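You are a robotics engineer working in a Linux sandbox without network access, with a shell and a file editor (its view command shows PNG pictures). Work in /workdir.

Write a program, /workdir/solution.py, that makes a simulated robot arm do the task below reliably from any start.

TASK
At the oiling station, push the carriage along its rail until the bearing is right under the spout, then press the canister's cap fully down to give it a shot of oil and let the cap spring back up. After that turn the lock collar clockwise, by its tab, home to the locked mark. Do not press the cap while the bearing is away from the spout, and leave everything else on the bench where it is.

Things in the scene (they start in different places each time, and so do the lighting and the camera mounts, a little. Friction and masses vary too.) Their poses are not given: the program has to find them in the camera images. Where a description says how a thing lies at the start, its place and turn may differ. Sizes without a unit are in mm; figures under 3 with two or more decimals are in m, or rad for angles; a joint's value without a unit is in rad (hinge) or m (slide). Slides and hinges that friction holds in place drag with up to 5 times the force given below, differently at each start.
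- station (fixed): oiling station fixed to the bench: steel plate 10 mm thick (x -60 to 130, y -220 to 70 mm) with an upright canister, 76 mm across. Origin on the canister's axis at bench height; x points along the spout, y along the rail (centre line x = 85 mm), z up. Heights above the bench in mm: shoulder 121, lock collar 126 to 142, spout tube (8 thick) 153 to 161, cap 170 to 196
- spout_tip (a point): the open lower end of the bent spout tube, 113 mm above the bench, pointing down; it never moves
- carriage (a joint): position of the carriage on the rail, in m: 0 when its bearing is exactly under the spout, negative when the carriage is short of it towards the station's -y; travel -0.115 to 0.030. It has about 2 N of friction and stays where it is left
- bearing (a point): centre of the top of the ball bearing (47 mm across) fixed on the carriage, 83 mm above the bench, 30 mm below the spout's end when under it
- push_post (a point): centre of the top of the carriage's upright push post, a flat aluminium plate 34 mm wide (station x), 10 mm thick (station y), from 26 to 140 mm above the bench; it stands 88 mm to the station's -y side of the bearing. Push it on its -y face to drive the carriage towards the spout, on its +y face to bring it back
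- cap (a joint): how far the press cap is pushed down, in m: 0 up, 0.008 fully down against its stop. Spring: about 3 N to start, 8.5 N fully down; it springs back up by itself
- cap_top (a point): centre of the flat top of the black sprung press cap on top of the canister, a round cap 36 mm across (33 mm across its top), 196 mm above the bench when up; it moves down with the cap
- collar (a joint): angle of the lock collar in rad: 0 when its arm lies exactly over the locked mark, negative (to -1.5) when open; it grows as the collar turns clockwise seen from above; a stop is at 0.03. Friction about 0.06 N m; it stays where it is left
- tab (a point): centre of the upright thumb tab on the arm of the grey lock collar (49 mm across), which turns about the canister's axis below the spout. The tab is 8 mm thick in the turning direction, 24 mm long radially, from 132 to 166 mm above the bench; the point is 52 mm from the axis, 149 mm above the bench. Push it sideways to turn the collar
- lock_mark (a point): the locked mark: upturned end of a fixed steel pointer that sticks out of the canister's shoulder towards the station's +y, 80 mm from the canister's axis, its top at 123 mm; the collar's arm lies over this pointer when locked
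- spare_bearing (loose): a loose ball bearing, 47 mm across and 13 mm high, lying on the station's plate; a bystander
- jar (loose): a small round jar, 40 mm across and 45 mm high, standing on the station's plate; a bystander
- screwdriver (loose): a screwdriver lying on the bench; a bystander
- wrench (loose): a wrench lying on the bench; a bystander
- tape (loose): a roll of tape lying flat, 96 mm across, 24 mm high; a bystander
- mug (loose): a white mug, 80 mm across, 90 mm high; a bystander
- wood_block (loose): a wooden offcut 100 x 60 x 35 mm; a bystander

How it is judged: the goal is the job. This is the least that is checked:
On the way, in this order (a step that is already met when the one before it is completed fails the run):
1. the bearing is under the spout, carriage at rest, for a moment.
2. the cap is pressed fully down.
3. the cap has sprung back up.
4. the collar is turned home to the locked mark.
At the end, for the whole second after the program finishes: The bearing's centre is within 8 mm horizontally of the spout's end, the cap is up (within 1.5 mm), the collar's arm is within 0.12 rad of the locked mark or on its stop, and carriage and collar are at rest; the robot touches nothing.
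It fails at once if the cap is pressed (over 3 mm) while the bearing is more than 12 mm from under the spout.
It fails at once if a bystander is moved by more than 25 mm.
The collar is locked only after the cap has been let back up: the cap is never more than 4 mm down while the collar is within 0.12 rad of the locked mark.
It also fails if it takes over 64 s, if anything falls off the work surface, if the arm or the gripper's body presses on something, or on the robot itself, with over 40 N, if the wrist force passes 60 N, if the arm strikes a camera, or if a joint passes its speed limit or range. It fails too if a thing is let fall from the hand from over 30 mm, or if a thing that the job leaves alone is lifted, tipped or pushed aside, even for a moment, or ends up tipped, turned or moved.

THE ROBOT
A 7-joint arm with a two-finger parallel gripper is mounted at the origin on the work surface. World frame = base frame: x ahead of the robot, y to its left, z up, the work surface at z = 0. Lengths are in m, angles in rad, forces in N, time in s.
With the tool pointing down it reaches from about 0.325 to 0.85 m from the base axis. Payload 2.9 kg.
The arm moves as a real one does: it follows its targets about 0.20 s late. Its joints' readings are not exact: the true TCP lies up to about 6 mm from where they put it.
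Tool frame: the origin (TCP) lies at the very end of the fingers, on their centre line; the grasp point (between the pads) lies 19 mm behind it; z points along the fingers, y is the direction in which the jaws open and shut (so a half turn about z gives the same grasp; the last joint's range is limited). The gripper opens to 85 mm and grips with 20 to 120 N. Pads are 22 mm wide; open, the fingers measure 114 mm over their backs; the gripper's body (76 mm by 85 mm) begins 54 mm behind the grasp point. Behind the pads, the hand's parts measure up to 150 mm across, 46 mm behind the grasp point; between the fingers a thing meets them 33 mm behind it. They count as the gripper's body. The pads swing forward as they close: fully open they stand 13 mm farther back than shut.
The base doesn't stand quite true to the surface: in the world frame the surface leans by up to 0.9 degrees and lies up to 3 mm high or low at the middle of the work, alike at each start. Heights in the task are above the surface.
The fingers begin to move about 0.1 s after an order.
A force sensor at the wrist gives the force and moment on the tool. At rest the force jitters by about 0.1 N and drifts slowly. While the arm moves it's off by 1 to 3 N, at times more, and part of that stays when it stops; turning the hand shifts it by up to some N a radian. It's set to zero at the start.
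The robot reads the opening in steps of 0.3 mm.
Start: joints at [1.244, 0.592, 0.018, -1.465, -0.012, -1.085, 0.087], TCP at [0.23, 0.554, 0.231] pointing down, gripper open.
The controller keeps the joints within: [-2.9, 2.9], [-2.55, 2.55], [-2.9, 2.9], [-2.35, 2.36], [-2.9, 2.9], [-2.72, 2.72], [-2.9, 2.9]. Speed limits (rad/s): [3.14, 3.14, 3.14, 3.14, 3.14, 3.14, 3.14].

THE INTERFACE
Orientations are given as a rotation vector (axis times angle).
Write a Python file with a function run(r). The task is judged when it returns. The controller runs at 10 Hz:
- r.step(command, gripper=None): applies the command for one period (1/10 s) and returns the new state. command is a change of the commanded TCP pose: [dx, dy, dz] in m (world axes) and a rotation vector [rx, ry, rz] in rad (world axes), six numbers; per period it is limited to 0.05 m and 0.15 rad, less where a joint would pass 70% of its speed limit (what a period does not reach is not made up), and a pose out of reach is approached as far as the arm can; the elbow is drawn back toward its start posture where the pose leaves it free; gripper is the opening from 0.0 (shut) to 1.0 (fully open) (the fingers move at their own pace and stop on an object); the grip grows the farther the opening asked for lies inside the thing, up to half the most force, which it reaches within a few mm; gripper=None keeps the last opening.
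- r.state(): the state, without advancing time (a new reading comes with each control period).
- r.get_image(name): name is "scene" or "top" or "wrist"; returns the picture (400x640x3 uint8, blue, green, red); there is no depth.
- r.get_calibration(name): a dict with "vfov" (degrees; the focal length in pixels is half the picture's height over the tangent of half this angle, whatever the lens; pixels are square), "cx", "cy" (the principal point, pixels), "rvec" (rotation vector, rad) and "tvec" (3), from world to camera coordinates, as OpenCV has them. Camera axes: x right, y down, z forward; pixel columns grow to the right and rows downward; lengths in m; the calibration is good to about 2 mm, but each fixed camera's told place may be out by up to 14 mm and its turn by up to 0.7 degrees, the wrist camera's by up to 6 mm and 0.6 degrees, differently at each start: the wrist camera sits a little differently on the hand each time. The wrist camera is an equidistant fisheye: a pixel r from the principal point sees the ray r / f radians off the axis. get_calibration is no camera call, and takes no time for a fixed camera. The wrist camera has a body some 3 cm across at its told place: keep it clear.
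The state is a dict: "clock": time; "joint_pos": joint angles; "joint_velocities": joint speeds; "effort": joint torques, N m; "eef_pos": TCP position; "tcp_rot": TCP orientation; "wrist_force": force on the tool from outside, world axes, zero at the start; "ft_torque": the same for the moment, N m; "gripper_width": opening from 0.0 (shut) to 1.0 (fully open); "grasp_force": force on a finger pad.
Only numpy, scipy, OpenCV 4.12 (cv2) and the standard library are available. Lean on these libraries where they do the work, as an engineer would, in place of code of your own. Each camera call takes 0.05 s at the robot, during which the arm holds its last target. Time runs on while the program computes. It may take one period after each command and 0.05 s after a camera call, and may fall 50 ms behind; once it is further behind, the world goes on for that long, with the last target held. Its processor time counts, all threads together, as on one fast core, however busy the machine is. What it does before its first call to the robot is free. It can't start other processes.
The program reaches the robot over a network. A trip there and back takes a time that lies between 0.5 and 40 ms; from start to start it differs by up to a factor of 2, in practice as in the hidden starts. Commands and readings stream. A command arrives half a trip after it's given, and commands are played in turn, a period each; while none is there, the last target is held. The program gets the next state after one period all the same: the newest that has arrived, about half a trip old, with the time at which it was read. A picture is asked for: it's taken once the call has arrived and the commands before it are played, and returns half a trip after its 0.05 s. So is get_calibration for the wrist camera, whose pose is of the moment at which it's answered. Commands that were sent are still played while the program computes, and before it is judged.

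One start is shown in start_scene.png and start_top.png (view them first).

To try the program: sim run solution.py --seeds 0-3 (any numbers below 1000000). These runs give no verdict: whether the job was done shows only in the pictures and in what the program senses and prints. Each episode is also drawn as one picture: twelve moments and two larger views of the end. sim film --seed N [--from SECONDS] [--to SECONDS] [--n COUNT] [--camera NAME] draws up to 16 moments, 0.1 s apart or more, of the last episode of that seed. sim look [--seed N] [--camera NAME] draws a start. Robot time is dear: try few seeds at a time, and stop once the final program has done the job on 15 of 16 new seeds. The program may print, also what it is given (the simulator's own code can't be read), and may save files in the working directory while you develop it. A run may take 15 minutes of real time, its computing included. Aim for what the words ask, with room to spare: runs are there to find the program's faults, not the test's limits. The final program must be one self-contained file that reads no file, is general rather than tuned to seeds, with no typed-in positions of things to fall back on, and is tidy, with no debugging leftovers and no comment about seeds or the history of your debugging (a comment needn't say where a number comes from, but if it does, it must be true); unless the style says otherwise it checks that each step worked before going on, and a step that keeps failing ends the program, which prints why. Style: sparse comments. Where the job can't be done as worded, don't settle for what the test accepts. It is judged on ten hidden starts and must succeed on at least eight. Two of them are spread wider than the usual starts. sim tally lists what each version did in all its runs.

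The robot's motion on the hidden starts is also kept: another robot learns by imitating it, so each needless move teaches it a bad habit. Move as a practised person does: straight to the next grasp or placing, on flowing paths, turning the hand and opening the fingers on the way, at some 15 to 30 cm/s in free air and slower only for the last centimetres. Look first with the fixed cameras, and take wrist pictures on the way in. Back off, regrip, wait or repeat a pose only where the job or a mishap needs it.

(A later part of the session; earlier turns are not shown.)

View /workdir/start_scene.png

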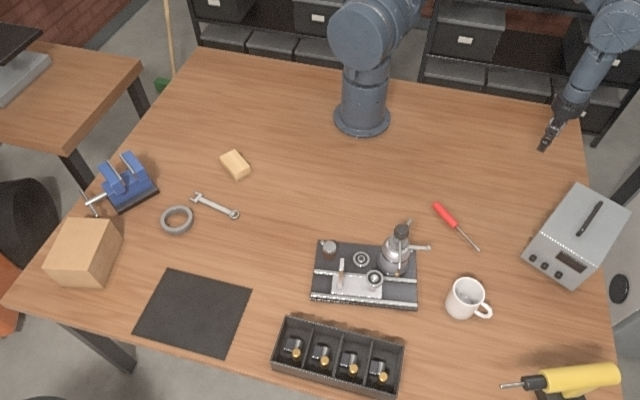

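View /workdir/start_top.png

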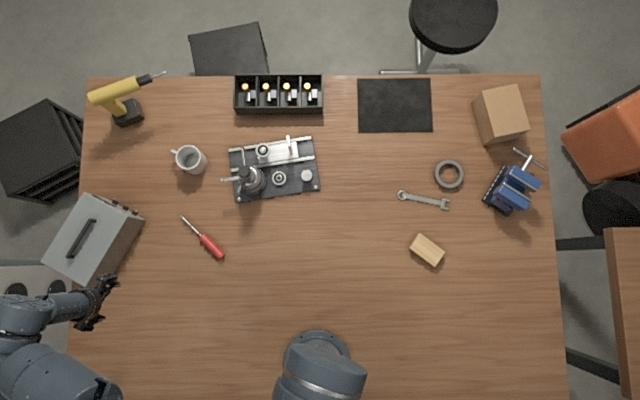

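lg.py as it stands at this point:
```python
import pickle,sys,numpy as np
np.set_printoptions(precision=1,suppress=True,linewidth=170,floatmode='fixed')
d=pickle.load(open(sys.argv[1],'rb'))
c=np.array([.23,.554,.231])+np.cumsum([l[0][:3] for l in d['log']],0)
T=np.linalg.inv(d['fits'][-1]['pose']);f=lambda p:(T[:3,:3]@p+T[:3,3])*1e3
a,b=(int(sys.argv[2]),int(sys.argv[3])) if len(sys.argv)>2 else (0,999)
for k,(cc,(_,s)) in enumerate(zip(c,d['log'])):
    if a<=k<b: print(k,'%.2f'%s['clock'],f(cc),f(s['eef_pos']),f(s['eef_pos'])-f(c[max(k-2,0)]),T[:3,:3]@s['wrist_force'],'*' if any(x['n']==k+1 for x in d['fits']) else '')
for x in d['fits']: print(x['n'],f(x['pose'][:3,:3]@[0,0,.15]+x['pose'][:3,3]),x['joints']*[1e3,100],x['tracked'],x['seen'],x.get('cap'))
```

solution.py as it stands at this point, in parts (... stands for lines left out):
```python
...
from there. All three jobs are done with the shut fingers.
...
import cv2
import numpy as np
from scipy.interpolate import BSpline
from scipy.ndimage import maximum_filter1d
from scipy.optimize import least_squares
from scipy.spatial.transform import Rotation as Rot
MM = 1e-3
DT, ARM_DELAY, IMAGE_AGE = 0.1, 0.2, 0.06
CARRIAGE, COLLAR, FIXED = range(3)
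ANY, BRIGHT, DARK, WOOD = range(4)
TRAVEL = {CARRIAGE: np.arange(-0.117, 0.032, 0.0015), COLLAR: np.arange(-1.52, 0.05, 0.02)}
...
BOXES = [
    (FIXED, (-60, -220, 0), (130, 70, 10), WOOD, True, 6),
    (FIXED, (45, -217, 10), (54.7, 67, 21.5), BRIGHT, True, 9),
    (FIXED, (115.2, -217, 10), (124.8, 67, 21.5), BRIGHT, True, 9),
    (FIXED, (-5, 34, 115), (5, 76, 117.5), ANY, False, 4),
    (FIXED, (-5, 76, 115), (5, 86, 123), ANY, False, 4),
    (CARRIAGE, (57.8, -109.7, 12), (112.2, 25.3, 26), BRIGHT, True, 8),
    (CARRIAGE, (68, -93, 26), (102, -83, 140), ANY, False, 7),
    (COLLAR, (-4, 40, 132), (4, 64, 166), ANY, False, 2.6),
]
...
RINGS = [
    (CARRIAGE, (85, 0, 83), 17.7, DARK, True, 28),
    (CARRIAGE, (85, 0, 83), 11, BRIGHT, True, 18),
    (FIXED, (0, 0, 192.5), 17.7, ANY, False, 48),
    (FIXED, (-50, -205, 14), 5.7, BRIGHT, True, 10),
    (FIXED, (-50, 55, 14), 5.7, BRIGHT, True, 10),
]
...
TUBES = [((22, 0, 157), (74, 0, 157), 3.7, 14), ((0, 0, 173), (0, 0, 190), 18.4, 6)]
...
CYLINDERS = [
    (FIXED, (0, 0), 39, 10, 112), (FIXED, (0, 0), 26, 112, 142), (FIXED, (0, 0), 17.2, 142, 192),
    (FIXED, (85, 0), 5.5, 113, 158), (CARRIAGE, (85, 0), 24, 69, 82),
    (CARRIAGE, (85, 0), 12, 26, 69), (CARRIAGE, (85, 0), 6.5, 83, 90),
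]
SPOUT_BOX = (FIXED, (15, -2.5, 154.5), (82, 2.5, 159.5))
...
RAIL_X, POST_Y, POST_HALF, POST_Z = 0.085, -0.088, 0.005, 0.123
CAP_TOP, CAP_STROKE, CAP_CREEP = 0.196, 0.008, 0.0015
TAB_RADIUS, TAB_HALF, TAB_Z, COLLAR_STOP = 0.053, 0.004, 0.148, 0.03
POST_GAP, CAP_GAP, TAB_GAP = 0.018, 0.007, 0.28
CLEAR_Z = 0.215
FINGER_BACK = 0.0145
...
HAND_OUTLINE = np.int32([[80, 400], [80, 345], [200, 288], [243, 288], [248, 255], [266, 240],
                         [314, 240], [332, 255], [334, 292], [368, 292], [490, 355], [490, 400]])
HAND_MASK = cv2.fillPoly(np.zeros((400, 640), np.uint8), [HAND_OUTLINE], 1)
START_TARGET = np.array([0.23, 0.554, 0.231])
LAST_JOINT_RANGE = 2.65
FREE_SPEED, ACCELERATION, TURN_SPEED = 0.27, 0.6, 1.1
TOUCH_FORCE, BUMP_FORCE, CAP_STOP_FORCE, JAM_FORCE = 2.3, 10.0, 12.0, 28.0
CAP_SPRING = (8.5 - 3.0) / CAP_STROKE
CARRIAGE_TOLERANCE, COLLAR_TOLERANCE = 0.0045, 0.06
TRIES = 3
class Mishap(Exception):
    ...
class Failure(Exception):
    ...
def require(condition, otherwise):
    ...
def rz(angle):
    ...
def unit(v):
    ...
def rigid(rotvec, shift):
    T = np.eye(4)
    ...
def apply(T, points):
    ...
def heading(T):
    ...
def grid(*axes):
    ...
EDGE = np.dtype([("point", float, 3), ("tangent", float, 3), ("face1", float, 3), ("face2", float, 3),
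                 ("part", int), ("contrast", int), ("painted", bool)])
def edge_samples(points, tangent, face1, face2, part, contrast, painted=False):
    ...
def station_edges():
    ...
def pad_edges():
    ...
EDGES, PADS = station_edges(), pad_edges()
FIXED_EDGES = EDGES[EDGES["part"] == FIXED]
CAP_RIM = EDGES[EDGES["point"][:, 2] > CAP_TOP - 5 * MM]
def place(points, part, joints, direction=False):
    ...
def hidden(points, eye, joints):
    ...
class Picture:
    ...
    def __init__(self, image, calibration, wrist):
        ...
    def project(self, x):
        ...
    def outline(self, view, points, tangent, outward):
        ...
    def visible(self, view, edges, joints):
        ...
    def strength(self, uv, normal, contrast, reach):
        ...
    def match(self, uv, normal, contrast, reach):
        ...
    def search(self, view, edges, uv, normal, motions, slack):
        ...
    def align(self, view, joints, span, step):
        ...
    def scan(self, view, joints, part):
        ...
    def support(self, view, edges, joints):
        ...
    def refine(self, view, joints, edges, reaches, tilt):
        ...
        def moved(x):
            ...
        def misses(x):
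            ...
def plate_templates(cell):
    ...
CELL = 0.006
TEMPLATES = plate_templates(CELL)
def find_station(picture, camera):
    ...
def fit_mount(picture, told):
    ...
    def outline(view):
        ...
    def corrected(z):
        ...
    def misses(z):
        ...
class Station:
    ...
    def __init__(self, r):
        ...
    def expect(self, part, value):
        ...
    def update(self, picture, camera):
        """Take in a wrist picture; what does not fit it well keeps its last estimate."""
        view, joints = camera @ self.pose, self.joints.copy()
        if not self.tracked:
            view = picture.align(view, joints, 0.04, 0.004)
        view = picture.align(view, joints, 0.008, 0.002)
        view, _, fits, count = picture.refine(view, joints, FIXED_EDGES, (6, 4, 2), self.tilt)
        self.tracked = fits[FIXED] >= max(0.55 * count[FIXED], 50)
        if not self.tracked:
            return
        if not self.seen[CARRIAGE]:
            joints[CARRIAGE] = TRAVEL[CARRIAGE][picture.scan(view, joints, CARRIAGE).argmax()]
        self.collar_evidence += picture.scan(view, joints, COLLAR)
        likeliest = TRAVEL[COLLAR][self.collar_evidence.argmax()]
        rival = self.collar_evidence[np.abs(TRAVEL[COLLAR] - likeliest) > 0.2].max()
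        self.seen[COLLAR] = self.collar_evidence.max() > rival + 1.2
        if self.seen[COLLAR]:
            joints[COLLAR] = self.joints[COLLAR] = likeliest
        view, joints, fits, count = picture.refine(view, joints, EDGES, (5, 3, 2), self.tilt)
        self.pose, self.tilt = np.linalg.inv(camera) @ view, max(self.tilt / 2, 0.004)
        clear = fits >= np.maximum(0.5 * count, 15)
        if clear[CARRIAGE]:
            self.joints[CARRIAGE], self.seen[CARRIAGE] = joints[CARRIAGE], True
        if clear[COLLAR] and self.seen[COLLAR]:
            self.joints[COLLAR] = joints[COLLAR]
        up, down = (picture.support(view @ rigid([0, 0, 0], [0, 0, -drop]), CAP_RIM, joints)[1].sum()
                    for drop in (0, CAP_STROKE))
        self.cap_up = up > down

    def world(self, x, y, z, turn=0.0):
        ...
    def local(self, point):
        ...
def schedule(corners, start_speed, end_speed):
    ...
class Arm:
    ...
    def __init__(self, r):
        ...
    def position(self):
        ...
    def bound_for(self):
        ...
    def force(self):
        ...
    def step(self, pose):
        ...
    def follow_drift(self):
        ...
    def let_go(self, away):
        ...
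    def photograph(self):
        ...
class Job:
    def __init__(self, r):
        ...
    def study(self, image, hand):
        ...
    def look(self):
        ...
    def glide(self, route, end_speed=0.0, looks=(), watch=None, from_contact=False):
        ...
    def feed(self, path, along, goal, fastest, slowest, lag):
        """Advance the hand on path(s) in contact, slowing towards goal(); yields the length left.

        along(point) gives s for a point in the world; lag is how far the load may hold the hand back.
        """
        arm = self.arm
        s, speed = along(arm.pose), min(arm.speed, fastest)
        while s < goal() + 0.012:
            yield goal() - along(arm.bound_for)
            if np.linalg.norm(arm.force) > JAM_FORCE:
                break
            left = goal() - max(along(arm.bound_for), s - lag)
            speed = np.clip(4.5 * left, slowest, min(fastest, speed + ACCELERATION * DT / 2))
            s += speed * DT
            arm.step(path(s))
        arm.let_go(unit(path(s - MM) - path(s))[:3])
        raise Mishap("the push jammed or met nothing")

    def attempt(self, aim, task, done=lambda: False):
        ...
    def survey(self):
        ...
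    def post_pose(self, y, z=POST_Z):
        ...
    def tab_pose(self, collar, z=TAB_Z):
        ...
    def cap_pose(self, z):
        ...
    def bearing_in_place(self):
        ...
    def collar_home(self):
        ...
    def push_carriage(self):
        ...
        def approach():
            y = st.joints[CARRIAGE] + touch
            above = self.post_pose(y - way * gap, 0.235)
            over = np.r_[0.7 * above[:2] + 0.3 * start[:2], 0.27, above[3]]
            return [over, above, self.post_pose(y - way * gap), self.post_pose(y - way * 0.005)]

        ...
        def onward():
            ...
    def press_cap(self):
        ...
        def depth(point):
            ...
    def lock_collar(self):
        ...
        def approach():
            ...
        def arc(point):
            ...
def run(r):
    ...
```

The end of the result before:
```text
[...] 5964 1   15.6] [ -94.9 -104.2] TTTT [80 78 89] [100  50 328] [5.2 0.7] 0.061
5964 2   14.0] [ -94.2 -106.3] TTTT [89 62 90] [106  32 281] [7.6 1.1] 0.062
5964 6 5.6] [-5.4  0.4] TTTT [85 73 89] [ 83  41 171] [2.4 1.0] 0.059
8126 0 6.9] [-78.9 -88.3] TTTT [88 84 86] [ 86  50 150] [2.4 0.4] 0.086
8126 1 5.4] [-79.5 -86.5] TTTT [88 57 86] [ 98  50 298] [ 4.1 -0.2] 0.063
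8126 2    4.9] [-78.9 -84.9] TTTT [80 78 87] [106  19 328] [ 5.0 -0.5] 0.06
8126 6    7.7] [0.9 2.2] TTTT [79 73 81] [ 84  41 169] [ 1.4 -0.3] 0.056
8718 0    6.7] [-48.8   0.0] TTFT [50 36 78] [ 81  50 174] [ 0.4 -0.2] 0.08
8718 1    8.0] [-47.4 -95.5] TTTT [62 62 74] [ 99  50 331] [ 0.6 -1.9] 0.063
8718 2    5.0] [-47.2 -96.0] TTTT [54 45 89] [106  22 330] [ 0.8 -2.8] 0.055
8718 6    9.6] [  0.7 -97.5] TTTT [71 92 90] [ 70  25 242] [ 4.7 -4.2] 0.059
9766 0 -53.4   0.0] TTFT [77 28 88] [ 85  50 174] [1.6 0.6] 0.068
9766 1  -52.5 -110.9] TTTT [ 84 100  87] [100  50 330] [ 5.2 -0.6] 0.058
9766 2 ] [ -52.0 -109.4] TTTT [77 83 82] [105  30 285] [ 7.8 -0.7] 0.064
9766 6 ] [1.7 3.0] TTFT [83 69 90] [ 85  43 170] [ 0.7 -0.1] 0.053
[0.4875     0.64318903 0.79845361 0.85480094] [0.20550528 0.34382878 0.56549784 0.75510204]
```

```bash
cd /workdir; python3 - <<'E'
s=open('solution.py').read()
def rep(a,b):
    global s
    assert s.count(a)==1,(s.count(a),a)
    s=s.replace(a,b)
rep('''            over = np.r_[0.7 * above[:2] + 0.3 * start[:2], 0.27, above[3]]
''','''            over_x, over_y, _ = st.local(0.7 * above + 0.3 * start)
            over = st.world(min(over_x, -0.05), over_y, 0.27)  # on the side from which the tab shows
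''')
rep("np.maximum(0.5 * count, 15)","np.maximum(0.45 * count, 15)")
open('solution.py','w').write(s)
E
cat solution.py rec_tail.py > dev.py; sim run dev.py --seeds 9,100,104,107 | tee o.txt | grep -v drawn; python3 rp.py 5185 | cut -c1-7,40-140; for f in $(grep -o '/workdir/d/r_.*' o.txt); do python3 - $f <<'E'
import pickle,sys,numpy as np
d=pickle.load(open(sys.argv[1],'rb'));k=np.argmax([s['wrist_force'][2] for _,s in d['log']])
import os;os.system('python3 lg.py %s %d %d | grep -v True'%(sys.argv[1],k-17,k+3));print()
E
done
```

```text
seed 9: ran (13.35 s)
  peaks (forces smoothed over 0.04 s; joint_speed as a share of its limit): {'wrist_N': 28.56, 'joint_speed': 0.4}
  printed:
    Done: bearing +0.3 mm from the spout, collar at +0.009 rad
    rec /workdir/d/r_5185.pkl
seed 100: ran (12.54 s)
  peaks (forces smoothed over 0.04 s; joint_speed as a share of its limit): {'wrist_N': 29.72, 'joint_speed': 0.37}
  printed:
    Done: bearing +0.6 mm from the spout, collar at +0.030 rad
    rec /workdir/d/r_8718.pkl
seed 104: ran (12.75 s)
  peaks (forces smoothed over 0.04 s; joint_speed as a share of its limit): {'wrist_N': 36.87, 'joint_speed': 0.37}
  printed:
    Done: bearing +1.0 mm from the spout, collar at +0.022 rad
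    rec /workdir/d/r_8126.pkl
seed 107: ran (14.73 s)
  peaks (forces smoothed over 0.04 s; joint_speed as a share of its limit): {'wrist_N': 18.18, 'joint_speed': 0.41}
  printed:
    Done: bearing +1.3 mm from the spout, collar at +0.014 rad
    rec /workdir/d/r_6252.pkl
4 run
5185 0 3.3] [-61.2 -70.0] TTTT [98 78 85] [102  50 274] [ 0.5 -1.2] 0.114
5185 1 8.3] [-61.7 -73.3] TTTT [89 61 85] [119  36 318] [ 0.8 -2.6] 0.079
5185 2 7.4] [-60.5 -74.5] TTTT [83 88 91] [105  17 234] [ 1.0 -3.2] 0.074
5185 3 7.2] [-36.7 -74.0] TTTF [84  0 92] [ 79   0 140] [ 1.0 -2.8] 0.086
5185 4 6.8] [  0.5 -74.0] TTTF [74  0 89] [ 89   0 166] [ 1.0 -2.8] 0.086
5185 5 6.4] [  0.6 -76.9] TTTT [85 79 91] [ 60  39 231] [ 3.0 -3.5] 0.082
5185 6 5.8] [0.3 0.9] TTTT [76 71 92] [ 77  42 171] [2.1 0.6] 0.073
59 6.43 [  0.1   0.1 207.6] [ 13.0 -16.1 224.9] [ 5.2 -5.3  5.7] [-0.9  0.3  0.1] 
60 6.53 [ -0.2   0.5 203.2] [  7.6  -8.2 220.5] [ 5.1 -5.0  5.9] [-0.5  0.7 -0.1] 
61 6.63 [ -0.2   0.5 201.2] [  4.6  -3.7 214.3] [ 4.5 -3.8  6.7] [-0.7  0.8 -0.8] 
62 6.73 [ -0.2   0.5 199.2] [  3.0  -2.3 211.0] [ 3.1 -2.8  7.8] [-1.2 -0.1 -0.2] 
63 6.83 [ -0.2   0.5 197.2] [  1.5  -2.7 207.5] [ 1.7 -3.2  6.3] [-0.9 -0.3  0.1] 
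64 6.93 [ -0.1   0.5 195.2] [ -0.1  -2.4 203.2] [ 0.0 -2.9  4.0] [-1.1 -0.8  0.1] 
65 7.03 [ -0.1   0.5 194.0] [  0.4   0.6 199.0] [0.5 0.1 1.8] [-0.9 -0.1 -0.6] 
66 7.13 [ -0.1   0.5 193.4] [  1.0   2.1 196.6] [1.1 1.6 1.4] [-2.0 -3.3  3.6] 
67 7.23 [ -0.1   0.5 192.7] [  1.2   2.6 195.1] [1.3 2.1 1.0] [-1.9 -3.1  4.7] 
68 7.33 [ -0.1   0.5 192.3] [  1.2   2.6 194.1] [1.3 2.1 0.7] [-1.3 -0.8  5.5] 
69 7.43 [ -0.1   0.5 192.0] [  1.1   2.6 193.3] [1.3 2.0 0.6] [-1.2 -0.3  6.4] 
70 7.53 [ -0.1   0.5 191.7] [  1.1   2.6 192.6] [1.2 2.0 0.2] [-1.0 -0.0  6.5] 
71 7.63 [ -0.1   0.5 191.4] [  1.1   2.6 192.0] [ 1.2  2.0 -0.1] [-0.8  0.2  7.0] 
72 7.73 [ -0.1   0.5 191.1] [  1.1   2.6 191.4] [ 1.3  2.0 -0.4] [-0.3 -0.1  7.8] 
73 7.83 [ -0.1   0.5 190.8] [  1.1   2.6 190.8] [ 1.2  2.0 -0.6] [-0.2  0.3  7.7] 
74 7.93 [ -0.1   0.5 190.5] [  1.1   2.5 190.6] [ 1.3  2.0 -0.5] [-1.5  1.6 15.8] 
75 8.03 [ -0.1   0.5 195.6] [  1.2   2.5 190.6] [ 1.3  1.9 -0.3] [-2.6  3.3 24.2] 
76 8.13 [ -0.6   0.7 202.3] [  1.2   2.4 190.5] [ 1.4  1.9 -0.0] [-3.9  5.6 28.2] 
77 8.23 [ -4.5   1.6 211.7] [  1.1   2.4 190.9] [ 1.3  1.9 -4.8] [-2.0  2.6  6.9] 
78 8.33 [-12.6   3.3 217.1] [  0.6   2.5 196.2] [ 1.3  1.8 -6.2] [ 3.0 -0.2  4.0] 

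52 5.72 [ -1.7   2.6 203.1] [  2.6  -6.0 218.3] [ 1.8 -4.8  4.1] [-1.2  0.9  0.6] 
53 5.82 [ -1.7   2.7 201.1] [  2.5  -2.6 216.1] [ 4.0 -4.8  8.7] [-0.9  1.0  0.8] 
54 5.92 [ -1.7   2.6 199.1] [  1.3  -1.5 210.1] [ 3.0 -4.2  7.0] [-0.4  0.7 -0.3] 
55 6.02 [ -1.7   2.6 197.1] [ -1.0   0.9 204.1] [ 0.8 -1.8  3.1] [-0.8  0.5  0.2] 
56 6.12 [ -1.7   2.6 195.1] [ -2.4   3.1 200.3] [-0.7  0.4  1.2] [-0.8  0.2  0.4] 
57 6.22 [ -1.7   2.6 194.0] [ -3.4   4.8 197.7] [-1.7  2.2  0.6] [-1.1  0.8  0.3] 
58 6.32 [ -1.7   2.6 192.7] [ -3.5   5.2 196.1] [-1.8  2.5  1.0] [-2.8  1.1  3.8] 
59 6.42 [ -1.7   2.6 192.1] [ -3.4   5.1 194.6] [-1.7  2.4  0.6] [-4.6  2.6  4.1] 
60 6.52 [ -1.7   2.6 191.7] [ -2.7   4.6 193.5] [-1.0  1.9  0.8] [-4.7  2.9  5.2] 
61 6.62 [ -1.7   2.6 191.4] [ -2.1   4.0 192.6] [-0.4  1.3  0.5] [-4.5  3.6  5.8] 
62 6.72 [ -1.7   2.6 191.1] [ -2.0   3.8 191.8] [-0.3  1.2  0.1] [-4.3  4.2  6.4] 
63 6.82 [ -1.7   2.6 190.8] [ -2.0   3.8 191.0] [-0.3  1.2 -0.4] [-4.6  4.4  6.7] 
64 6.92 [ -1.7   2.6 190.5] [ -2.0   3.8 190.3] [-0.3  1.2 -0.8] [-4.5  4.8  7.2] 
65 7.02 [ -1.7   2.6 190.2] [ -2.0   3.8 189.6] [-0.3  1.2 -1.2] [-4.4  5.2  7.6] 
66 7.12 [ -1.7   2.6 189.9] [ -2.0   3.8 189.0] [-0.3  1.2 -1.5] [-4.2  5.2  8.0] 
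67 7.22 [ -1.7   2.6 189.6] [ -2.0   3.8 188.7] [-0.2  1.2 -1.5] [-5.9  5.6 15.6] 
68 7.32 [ -1.7   2.6 194.6] [ -1.9   3.8 188.6] [-0.2  1.2 -1.3] [-8.0  5.5 24.5] 
69 7.42 [ -2.4   2.7 201.2] [ -1.8   3.8 188.6] [-0.1  1.2 -1.0] [-11.0   5.5  28.9] 
70 7.52 [ -6.8   2.8 209.9] [ -1.9   3.9 189.2] [-0.2  1.2 -5.4] [-7.1  3.8  7.1] 
71 7.62 [-15.7   2.8 215.1] [ -1.9   3.1 194.9] [ 0.5  0.4 -6.3] [-0.5  3.5  3.3] 

56 6.12 [ 14.7 -23.7 219.4] [ 39.6 -64.6 210.6] [-0.5 -4.7 -2.8] [-0.1 -1.2  0.1] 
57 6.22 [  5.9 -11.3 217.7] [ 27.2 -46.1 215.7] [ 0.8 -5.8 -2.1] [-1.3 -0.4  0.2] 
58 6.33 [  0.6  -3.7 213.0] [ 16.5 -29.5 217.8] [ 1.8 -5.8 -1.6] [-0.4 -0.5  0.0] 
59 6.42 [ -1.7  -0.4 206.0] [  8.2 -16.4 217.6] [ 2.3 -5.2 -0.1] [-0.7 -0.7  0.1] 
60 6.53 [ -2.0  -0.0 201.5] [  3.2  -8.6 217.5] [ 2.6 -4.9  4.6] [-1.0  0.2  0.6] 
61 6.62 [ -2.0  -0.0 199.5] [  2.6  -5.6 214.8] [ 4.3 -5.1  8.9] [-0.2 -0.4  1.0] 
62 6.72 [ -2.0  -0.0 197.5] [  1.2  -4.4 208.6] [ 3.2 -4.4  7.0] [-0.2 -0.2 -0.2] 
63 6.83 [ -2.0  -0.0 195.5] [ -1.3  -1.5 202.6] [ 0.7 -1.5  3.0] [-0.4 -0.4 -0.3] 
64 6.92 [ -2.0  -0.0 193.5] [ -2.9   0.9 198.7] [-0.9  0.9  1.2] [-0.2 -0.5 -0.1] 
65 7.03 [ -2.0  -0.0 192.4] [ -3.6   2.3 196.5] [-1.7  2.3  1.0] [ 1.2 -3.7  3.9] 
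66 7.12 [ -2.0  -0.0 192.1] [ -3.6   2.3 194.6] [-1.6  2.3  1.1] [-0.7 -2.1  4.9] 
67 7.22 [ -2.0  -0.0 191.8] [ -3.6   2.2 193.2] [-1.6  2.3  0.8] [-2.4 -0.5  6.3] 
68 7.33 [ -2.0  -0.0 191.5] [ -3.6   2.2 192.2] [-1.6  2.2  0.1] [-3.0  0.4  6.7] 
69 7.42 [ -2.0  -0.0 191.2] [ -3.6   2.1 191.2] [-1.6  2.2 -0.6] [-2.8  0.5  7.5] 
70 7.53 [ -2.0  -0.0 190.9] [ -3.6   2.1 190.4] [-1.7  2.2 -1.1] [-2.5  1.0  7.9] 
71 7.62 [ -2.0  -0.0 190.6] [ -3.5   2.2 190.1] [-1.6  2.2 -1.1] [-5.3  1.2 18.7] 
72 7.72 [ -2.0  -0.0 195.6] [ -3.5   2.1 190.0] [-1.5  2.2 -0.9] [-7.6  1.6 31.3] 
73 7.83 [ -2.6   0.1 202.2] [ -3.3   2.2 189.9] [-1.4  2.2 -0.7] [-10.9   1.2  35.5] 
74 7.92 [ -6.7   0.5 211.2] [ -3.4   2.2 190.6] [-1.5  2.3 -5.0] [-6.1 -0.4  7.0] 
75 8.03 [-15.0   1.3 216.3] [ -3.7   2.1 196.1] [-1.1  2.0 -6.1] [-1.5  2.1  3.6] 

71 7.61 [ -0.7   0.9 190.4] [ -0.2  -0.6 193.6] [ 0.5 -1.5  1.7] [-0.5  1.2  4.7] 
72 7.71 [ -0.7   0.9 190.1] [ -0.3  -0.4 192.4] [ 0.4 -1.3  1.7] [ 0.1 -1.5  5.6] 
73 7.81 [ -0.7   0.9 189.8] [ -0.3  -0.3 191.9] [ 0.4 -1.2  1.5] [ 0.8 -4.4  5.9] 
74 7.91 [ -0.7   0.9 189.5] [ -0.3  -0.2 191.6] [ 0.4 -1.1  1.5] [ 1.4 -6.1  6.2] 
75 8.01 [ -0.7   0.9 189.2] [ -0.4   0.3 191.3] [ 0.3 -0.6  1.5] [ 1.1 -6.1  6.4] 
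76 8.11 [ -0.7   0.9 188.9] [ -0.6   0.9 190.9] [0.1 0.0 1.4] [ 1.1 -6.6  6.7] 
77 8.21 [ -0.7   0.9 188.6] [ -0.7   1.5 190.6] [0.0 0.5 1.4] [ 0.6 -6.9  7.0] 
78 8.31 [ -0.7   0.9 188.3] [ -0.8   1.8 190.3] [-0.1  0.9  1.4] [ 0.6 -6.3  7.2] 
79 8.41 [ -0.7   0.9 188.0] [ -0.8   1.9 190.1] [-0.0  0.9  1.5] [ 0.5 -7.2  7.2] 
80 8.51 [ -0.7   0.9 187.7] [ -0.8   2.1 189.9] [-0.1  1.2  1.6] [ 0.5 -7.3  7.3] 
81 8.61 [ -0.7   0.9 187.4] [ -0.8   2.4 189.6] [-0.1  1.5  1.6] [ 0.4 -7.4  7.4] 
82 8.71 [ -0.7   0.9 187.1] [ -0.9   2.6 189.4] [-0.2  1.7  1.7] [ 0.7 -7.5  7.9] 
83 8.81 [ -0.7   0.9 186.8] [ -0.9   2.8 189.2] [-0.2  1.9  1.8] [ 0.5 -7.5  7.8] 
84 8.91 [ -0.7   0.9 186.5] [ -0.9   2.8 188.9] [-0.2  1.8  1.8] [ 0.3 -6.4  7.9] 
85 9.01 [ -0.7   0.9 186.2] [ -0.9   2.8 188.8] [-0.1  1.9  2.0] [-0.6 -6.2 10.4] 
86 9.11 [ -0.7   0.9 185.9] [ -0.8   2.8 188.8] [-0.1  1.8  2.3] [-1.5 -5.9 13.2] 
87 9.21 [ -0.7   0.9 193.8] [ -0.8   2.8 188.7] [-0.1  1.8  2.5] [-1.9 -5.5 15.4] 
88 9.31 [ -1.2   0.8 200.5] [ -0.8   2.8 188.7] [-0.1  1.8  2.8] [-3.0 -5.3 16.5] 
89 9.41 [ -4.9  -0.5 209.9] [ -0.9   2.7 188.8] [-0.2  1.8 -5.0] [ 0.9 -5.0 12.1] 
90 9.51 [-12.5  -3.3 215.1] [ -2.8   3.1 191.9] [-1.6  2.3 -8.5] [ 5.7 -1.1  4.9]
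```

```bash
cd /workdir; python3 - <<'E'
s=open('solution.py').read()
def rep(a,b):
    global s
    assert s.count(a)==1,(s.count(a),a)
    s=s.replace(a,b)
rep('''        s, speed = along(arm.pose), min(arm.speed, fastest)
''','''        s, speed, before = along(arm.pose), min(arm.speed, fastest), arm.position
''')
rep('''            speed = np.clip(4.5 * left, slowest, min(fastest, speed + ACCELERATION * DT / 2))
            s += speed * DT
''','''            coasting = along(arm.position) - along(before) > 1.6 * slowest * DT
            speed = np.clip(4.5 * left, 0 if coasting else slowest, min(fastest, speed + ACCELERATION * DT / 2))
            s, before = s + speed * DT, arm.position
''')
open('solution.py','w').write(s)
E
cat solution.py rec_tail.py > dev.py; sim run dev.py --seeds 104,101 | tee o.txt | grep -v drawn; python3 lg.py d/r_8126.pkl 38 112
```

```text
seed 104: ran (12.85 s)
  peaks (forces smoothed over 0.04 s; joint_speed as a share of its limit): {'wrist_N': 31.52, 'joint_speed': 0.37}
  printed:
    Done: bearing +0.7 mm from the spout, collar at +0.021 rad
    rec /workdir/d/r_8126.pkl
seed 101: ran (13.45 s)
  peaks (forces smoothed over 0.04 s; joint_speed as a share of its limit): {'wrist_N': 30.56, 'joint_speed': 0.38}
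  printed:
    Done: bearing +1.7 mm from the spout, collar at +0.022 rad
    rec /workdir/d/r_6441.pkl
2 run
38 4.21 [  83.5 -141.2  122.4] [  81.8 -165.6  123.4] [-1.7 -4.4  0.9] [ 3.7 -6.6  3.6] 
39 4.31 [  83.5 -131.2  122.3] [  81.4 -156.1  123.0] [-2.1 -4.9  0.6] [ 0.0 -6.9  5.9] 
40 4.41 [  83.5 -121.2  122.3] [  81.7 -145.9  122.6] [-1.8 -4.7  0.3] [-1.9 -7.1  5.7] 
41 4.51 [  83.4 -112.4  122.3] [  82.0 -135.8  122.2] [-1.4 -4.6 -0.1] [-4.6 -6.9  5.0] *
42 4.67 [  83.2 -108.7  123.4] [  82.4 -121.1  122.0] [-1.0  0.1 -0.3] [-3.2 -5.0  5.0] 
43 4.77 [  83.2 -105.4  123.4] [  82.4 -116.6  122.1] [-1.0 -4.2 -0.2] [-2.0 -6.6  1.8] 
44 4.87 [  83.1 -104.0  123.4] [  82.4 -113.0  122.1] [-0.8 -4.3 -1.3] [-1.1 -6.7  0.9] 
45 4.97 [  83.1 -103.2  123.4] [  82.4 -110.2  122.0] [-0.7 -4.7 -1.4] [-1.1 -6.2  4.9] 
46 5.07 [  83.1 -102.5  123.4] [  82.5 -108.6  121.7] [-0.7 -4.6 -1.7] [-0.3 -6.4  5.7] 
47 5.17 [  83.2 -113.6  123.4] [  82.5 -107.1  121.2] [-0.7 -3.9 -2.2] [-0.3 -6.4  5.7] 
48 5.27 [  82.9 -116.0  129.9] [  82.5 -105.9  120.8] [-0.6 -3.3 -2.6] [-1.1 -4.6  4.9] 
49 5.37 [  81.8 -117.2  142.8] [  83.7 -107.8  120.8] [ 0.6  5.8 -2.6] [-0.1 -0.5 -1.8] 
50 5.47 [  79.7 -115.6  160.8] [  82.5 -112.5  128.5] [-0.4  3.6 -1.4] [-0.6 -1.0 -1.0] 
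51 5.57 [  77.1 -112.1  175.7] [  78.4 -112.6  141.5] [-3.4  4.6 -1.3] [-0.3  0.3 -1.0] 
52 5.67 [  71.4 -104.0  188.7] [  75.4 -116.5  157.7] [-4.3 -0.9 -3.2] [-0.4 -2.4 -0.4] 
53 5.77 [ 57.9 -85.0 203.3] [  73.5 -112.9  173.4] [-3.6 -0.8 -2.3] [-0.2 -0.8 -0.2] 
54 5.92 [ 40.2 -59.9 213.5] [ 61.9 -95.3 194.2] [-9.5  8.8  5.5] [-0.4  1.4  1.0] *
55 6.03 [ 26.4 -40.4 217.8] [ 52.8 -83.7 203.0] [-5.1  1.3 -0.3] [ 0.6 -1.5 -0.3] 
56 6.12 [ 14.7 -23.9 219.4] [ 39.9 -64.6 210.8] [-0.3 -4.6 -2.7] [-0.0 -1.2  0.0] 
57 6.22 [  5.9 -11.5 217.7] [ 27.5 -46.1 215.9] [ 1.1 -5.6 -1.9] [-1.3 -0.4  0.2] 
58 6.33 [  0.6  -4.0 212.9] [ 16.8 -29.4 218.0] [ 2.1 -5.5 -1.4] [-0.4 -0.5  0.0] 
59 6.42 [ -1.8  -0.7 205.9] [  8.6 -16.4 217.8] [ 2.7 -4.9  0.2] [-0.7 -0.7  0.0] 
60 6.53 [ -2.0  -0.3 201.5] [  3.5  -8.6 217.7] [ 2.9 -4.6  4.8] [-1.0  0.3  0.7] 
61 6.62 [ -2.0  -0.3 199.5] [  2.7  -5.7 214.8] [ 4.5 -5.0  9.0] [-0.2 -0.4  0.9] 
62 6.72 [ -2.0  -0.3 197.5] [  1.3  -4.7 208.5] [ 3.3 -4.3  7.1] [-0.2 -0.2 -0.1] 
63 6.83 [ -2.0  -0.3 195.5] [ -1.2  -1.8 202.5] [ 0.8 -1.5  3.1] [-0.4 -0.4 -0.2] 
64 6.92 [ -2.0  -0.3 193.5] [ -2.9   0.6 198.6] [-0.9  0.9  1.2] [-0.2 -0.5 -0.1] 
65 7.03 [ -2.0  -0.3 192.3] [ -3.6   2.0 196.5] [-1.6  2.3  1.0] [ 1.3 -3.7  3.9] 
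66 7.12 [ -2.0  -0.3 192.1] [ -3.6   2.0 194.5] [-1.6  2.3  1.1] [-0.7 -2.1  5.0] 
67 7.22 [ -2.0  -0.3 192.0] [ -3.6   1.9 193.2] [-1.6  2.3  0.9] [-2.1 -0.5  6.4] 
68 7.33 [ -2.0  -0.3 191.9] [ -3.6   1.9 192.1] [-1.6  2.2  0.1] [-2.6  0.3  6.7] 
69 7.42 [ -2.0  -0.3 191.9] [ -3.6   1.9 191.3] [-1.6  2.2 -0.7] [-2.4  0.5  7.6] 
70 7.53 [ -2.0  -0.3 191.9] [ -3.6   1.9 190.5] [-1.6  2.2 -1.4] [-2.0  1.1  7.9] 
71 7.62 [ -2.0  -0.3 191.9] [ -3.6   1.9 190.2] [-1.6  2.2 -1.7] [-4.2  1.5 16.7] 
72 7.72 [ -2.0  -0.3 196.9] [ -3.5   1.9 190.1] [-1.5  2.2 -1.8] [-6.4  1.8 27.9] 
73 7.83 [ -2.6  -0.2 203.5] [ -3.4   1.9 190.1] [-1.4  2.3 -1.8] [-8.7  1.2 26.0] 
74 7.92 [ -6.9   0.2 211.9] [ -3.4   2.0 191.4] [-1.4  2.3 -5.5] [-6.4 -1.0  6.7] 
75 8.03 [-15.5   1.0 216.5] [ -3.7   1.7 197.1] [-1.1  2.0 -6.3] [-0.8  2.5  2.7] 
76 8.12 [-29.8   2.3 216.8] [ -6.0  -0.6 205.0] [ 1.0 -0.8 -6.9] [ 0.2 -1.3  0.3] 
77 8.22 [-43.1   3.4 212.6] [-15.6   2.2 211.8] [-0.1  1.2 -4.7] [ 0.3 -0.4  1.0] 
78 8.32 [-51.8   4.2 204.5] [-32.1   3.6 213.9] [-2.3  1.4 -3.0] [-1.1 -0.1  0.7] 
79 8.43 [-56.8   4.6 191.5] [-44.5   3.8 211.1] [-1.4  0.4 -1.6] [-1.0 -0.9  0.3] 
80 8.53 [-57.8   4.8 172.5] [-50.6   4.9 203.9] [ 1.2  0.7 -0.6] [-1.0 -0.3 -0.5] 
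81 8.62 [-57.2   7.7 152.4] [-52.1   4.1 195.6] [ 4.7 -0.5  4.1] [-0.2 -0.6  1.5] 
82 8.78 [-56.6  10.8 147.3] [-53.9   3.8 169.5] [ 3.9 -1.0 -3.1] [-0.6 -0.6 -1.0] *
83 8.88 [-55.6  12.7 147.7] [-55.1   5.8 158.2] [ 2.1 -1.9  5.8] [ 0.4 -0.3 -0.1] 
84 8.98 [-55.0  14.0 148.3] [-58.0   7.6 151.0] [-1.3 -3.2  3.7] [-1.0 -0.2 -0.6] 
85 9.08 [-52.2  20.9 149.5] [-60.4   9.2 148.2] [-4.7 -3.5  0.5] [-1.3 -1.2 -0.9] 
86 9.18 [-49.1  27.6 149.5] [-56.8  14.9 149.0] [-1.8  0.9  0.7] [-0.4 -1.3  0.2] 
87 9.28 [-45.1  33.8 149.5] [-51.7  22.1 150.0] [0.6 1.2 0.6] [-1.3 -1.4  0.2] 
88 9.38 [-40.2  39.5 149.5] [-49.6  27.1 149.8] [-0.5 -0.5  0.3] [-2.5 -2.2  2.4] 
89 9.48 [-34.7  44.4 149.5] [-45.8  33.2 149.3] [-0.7 -0.6 -0.1] [-2.7 -2.1  2.6] 
90 9.58 [-28.6  48.6 149.5] [-41.2  38.8 149.0] [-0.9 -0.7 -0.4] [-3.2 -1.9  2.8] 
91 9.68 [-23.1  51.5 149.5] [-35.9  43.8 148.9] [-1.2 -0.6 -0.6] [-3.3 -0.8  2.6] 
92 9.78 [-19.9  52.8 149.5] [-30.2  47.9 148.6] [-1.6 -0.7 -0.9] [-3.5 -0.4  3.0] 
93 9.88 [-17.9  53.5 149.5] [-25.3  50.7 148.1] [-2.2 -0.8 -1.3] [-3.0 -1.2  2.7] 
94 9.98 [-16.5  54.0 149.5] [-22.6  52.5 147.8] [-2.7 -0.4 -1.7] [-2.9 -2.8  1.0] 
95 10.08 [-15.6  54.2 149.5] [-21.6  54.4 147.8] [-3.8  0.8 -1.7] [-2.9 -2.5 -0.5] 
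96 10.18 [-14.9  54.4 149.5] [-20.7  55.5 148.4] [-4.2  1.5 -1.1] [-3.5 -0.2 -2.1] 
97 10.28 [-14.5  54.6 149.5] [-18.9  55.7 149.1] [-3.3  1.4 -0.4] [-3.1  0.4 -1.0] 
98 10.38 [-14.5  54.6 149.5] [-16.8  56.0 148.9] [-1.9  1.5 -0.6] [-2.9  2.2  2.1] 
99 10.48 [-14.5  54.6 149.5] [-15.9  55.3 147.8] [-1.4  0.7 -1.7] [-5.9  2.1  5.0] 
100 10.58 [-13.8  54.7 149.5] [-15.8  55.1 146.7] [-1.3  0.5 -2.7] [-10.3   1.1   9.6] 
101 10.68 [-20.8  54.7 149.5] [-15.7  55.2 146.2] [-1.2  0.7 -3.2] [-13.1  -0.7   9.2] 
102 10.78 [-21.5  54.2 150.0] [-16.2  55.3 146.5] [-2.4  0.6 -3.0] [-4.0 -2.3 -1.7] 
103 10.88 [-22.9  53.1 151.9] [-19.1  54.4 147.6] [ 1.7 -0.3 -1.8] [-0.8 -0.5 -0.1] 
104 10.98 [-24.8  51.6 157.3] [-21.6  53.9 148.9] [-0.1 -0.3 -1.2] [-0.4  0.3 -0.2] 
105 11.08 [-27.3  49.7 173.1] [-23.2  52.7 152.5] [-0.3 -0.5  0.6] [-1.3 -0.5 -0.5] 
106 11.18 [-28.5  48.8 192.0] [-23.0  52.8 159.9] [1.8 1.2 2.5] [-1.1 -0.1 -1.5] 
107 11.28 [-28.8  48.6 205.6] [-23.3  52.7 174.1] [4.0 3.0 1.0] [ 0.1 -0.5  0.4] 
108 11.38 [-28.9  48.6 213.7] [-26.3  49.9 190.1] [ 2.2  1.1 -1.9] [-1.4  0.1  0.3] 
109 11.48 [-28.9  48.6 216.5] [-29.8  46.7 202.3] [-1.0 -1.9 -3.2] [-1.4 -1.2  0.2] *
19 [  0.4   4.3 150.8] [-78.9 -88.3] True [True, np.True_] True
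24 [ -0.4   1.5 150.2] [-79.4 -86.9] True [True, np.True_] True
29 [ -1.8   1.1 148.7] [-78.9 -86.0] True [True, np.True_] True
42 [ -2.1   0.0 150.0] [-29.3 -86.0] True [True, np.True_] False
55 [ -1.8  -0.4 148.4] [  0.4 -86.0] True [True, np.True_] False
83 [ -0.0   0.3 151.5] [  0.6 -87.4] True [True, np.True_] True
110 [ -0.0   0.0 150.0] [0.7 2.1] True [True, np.True_] True
```

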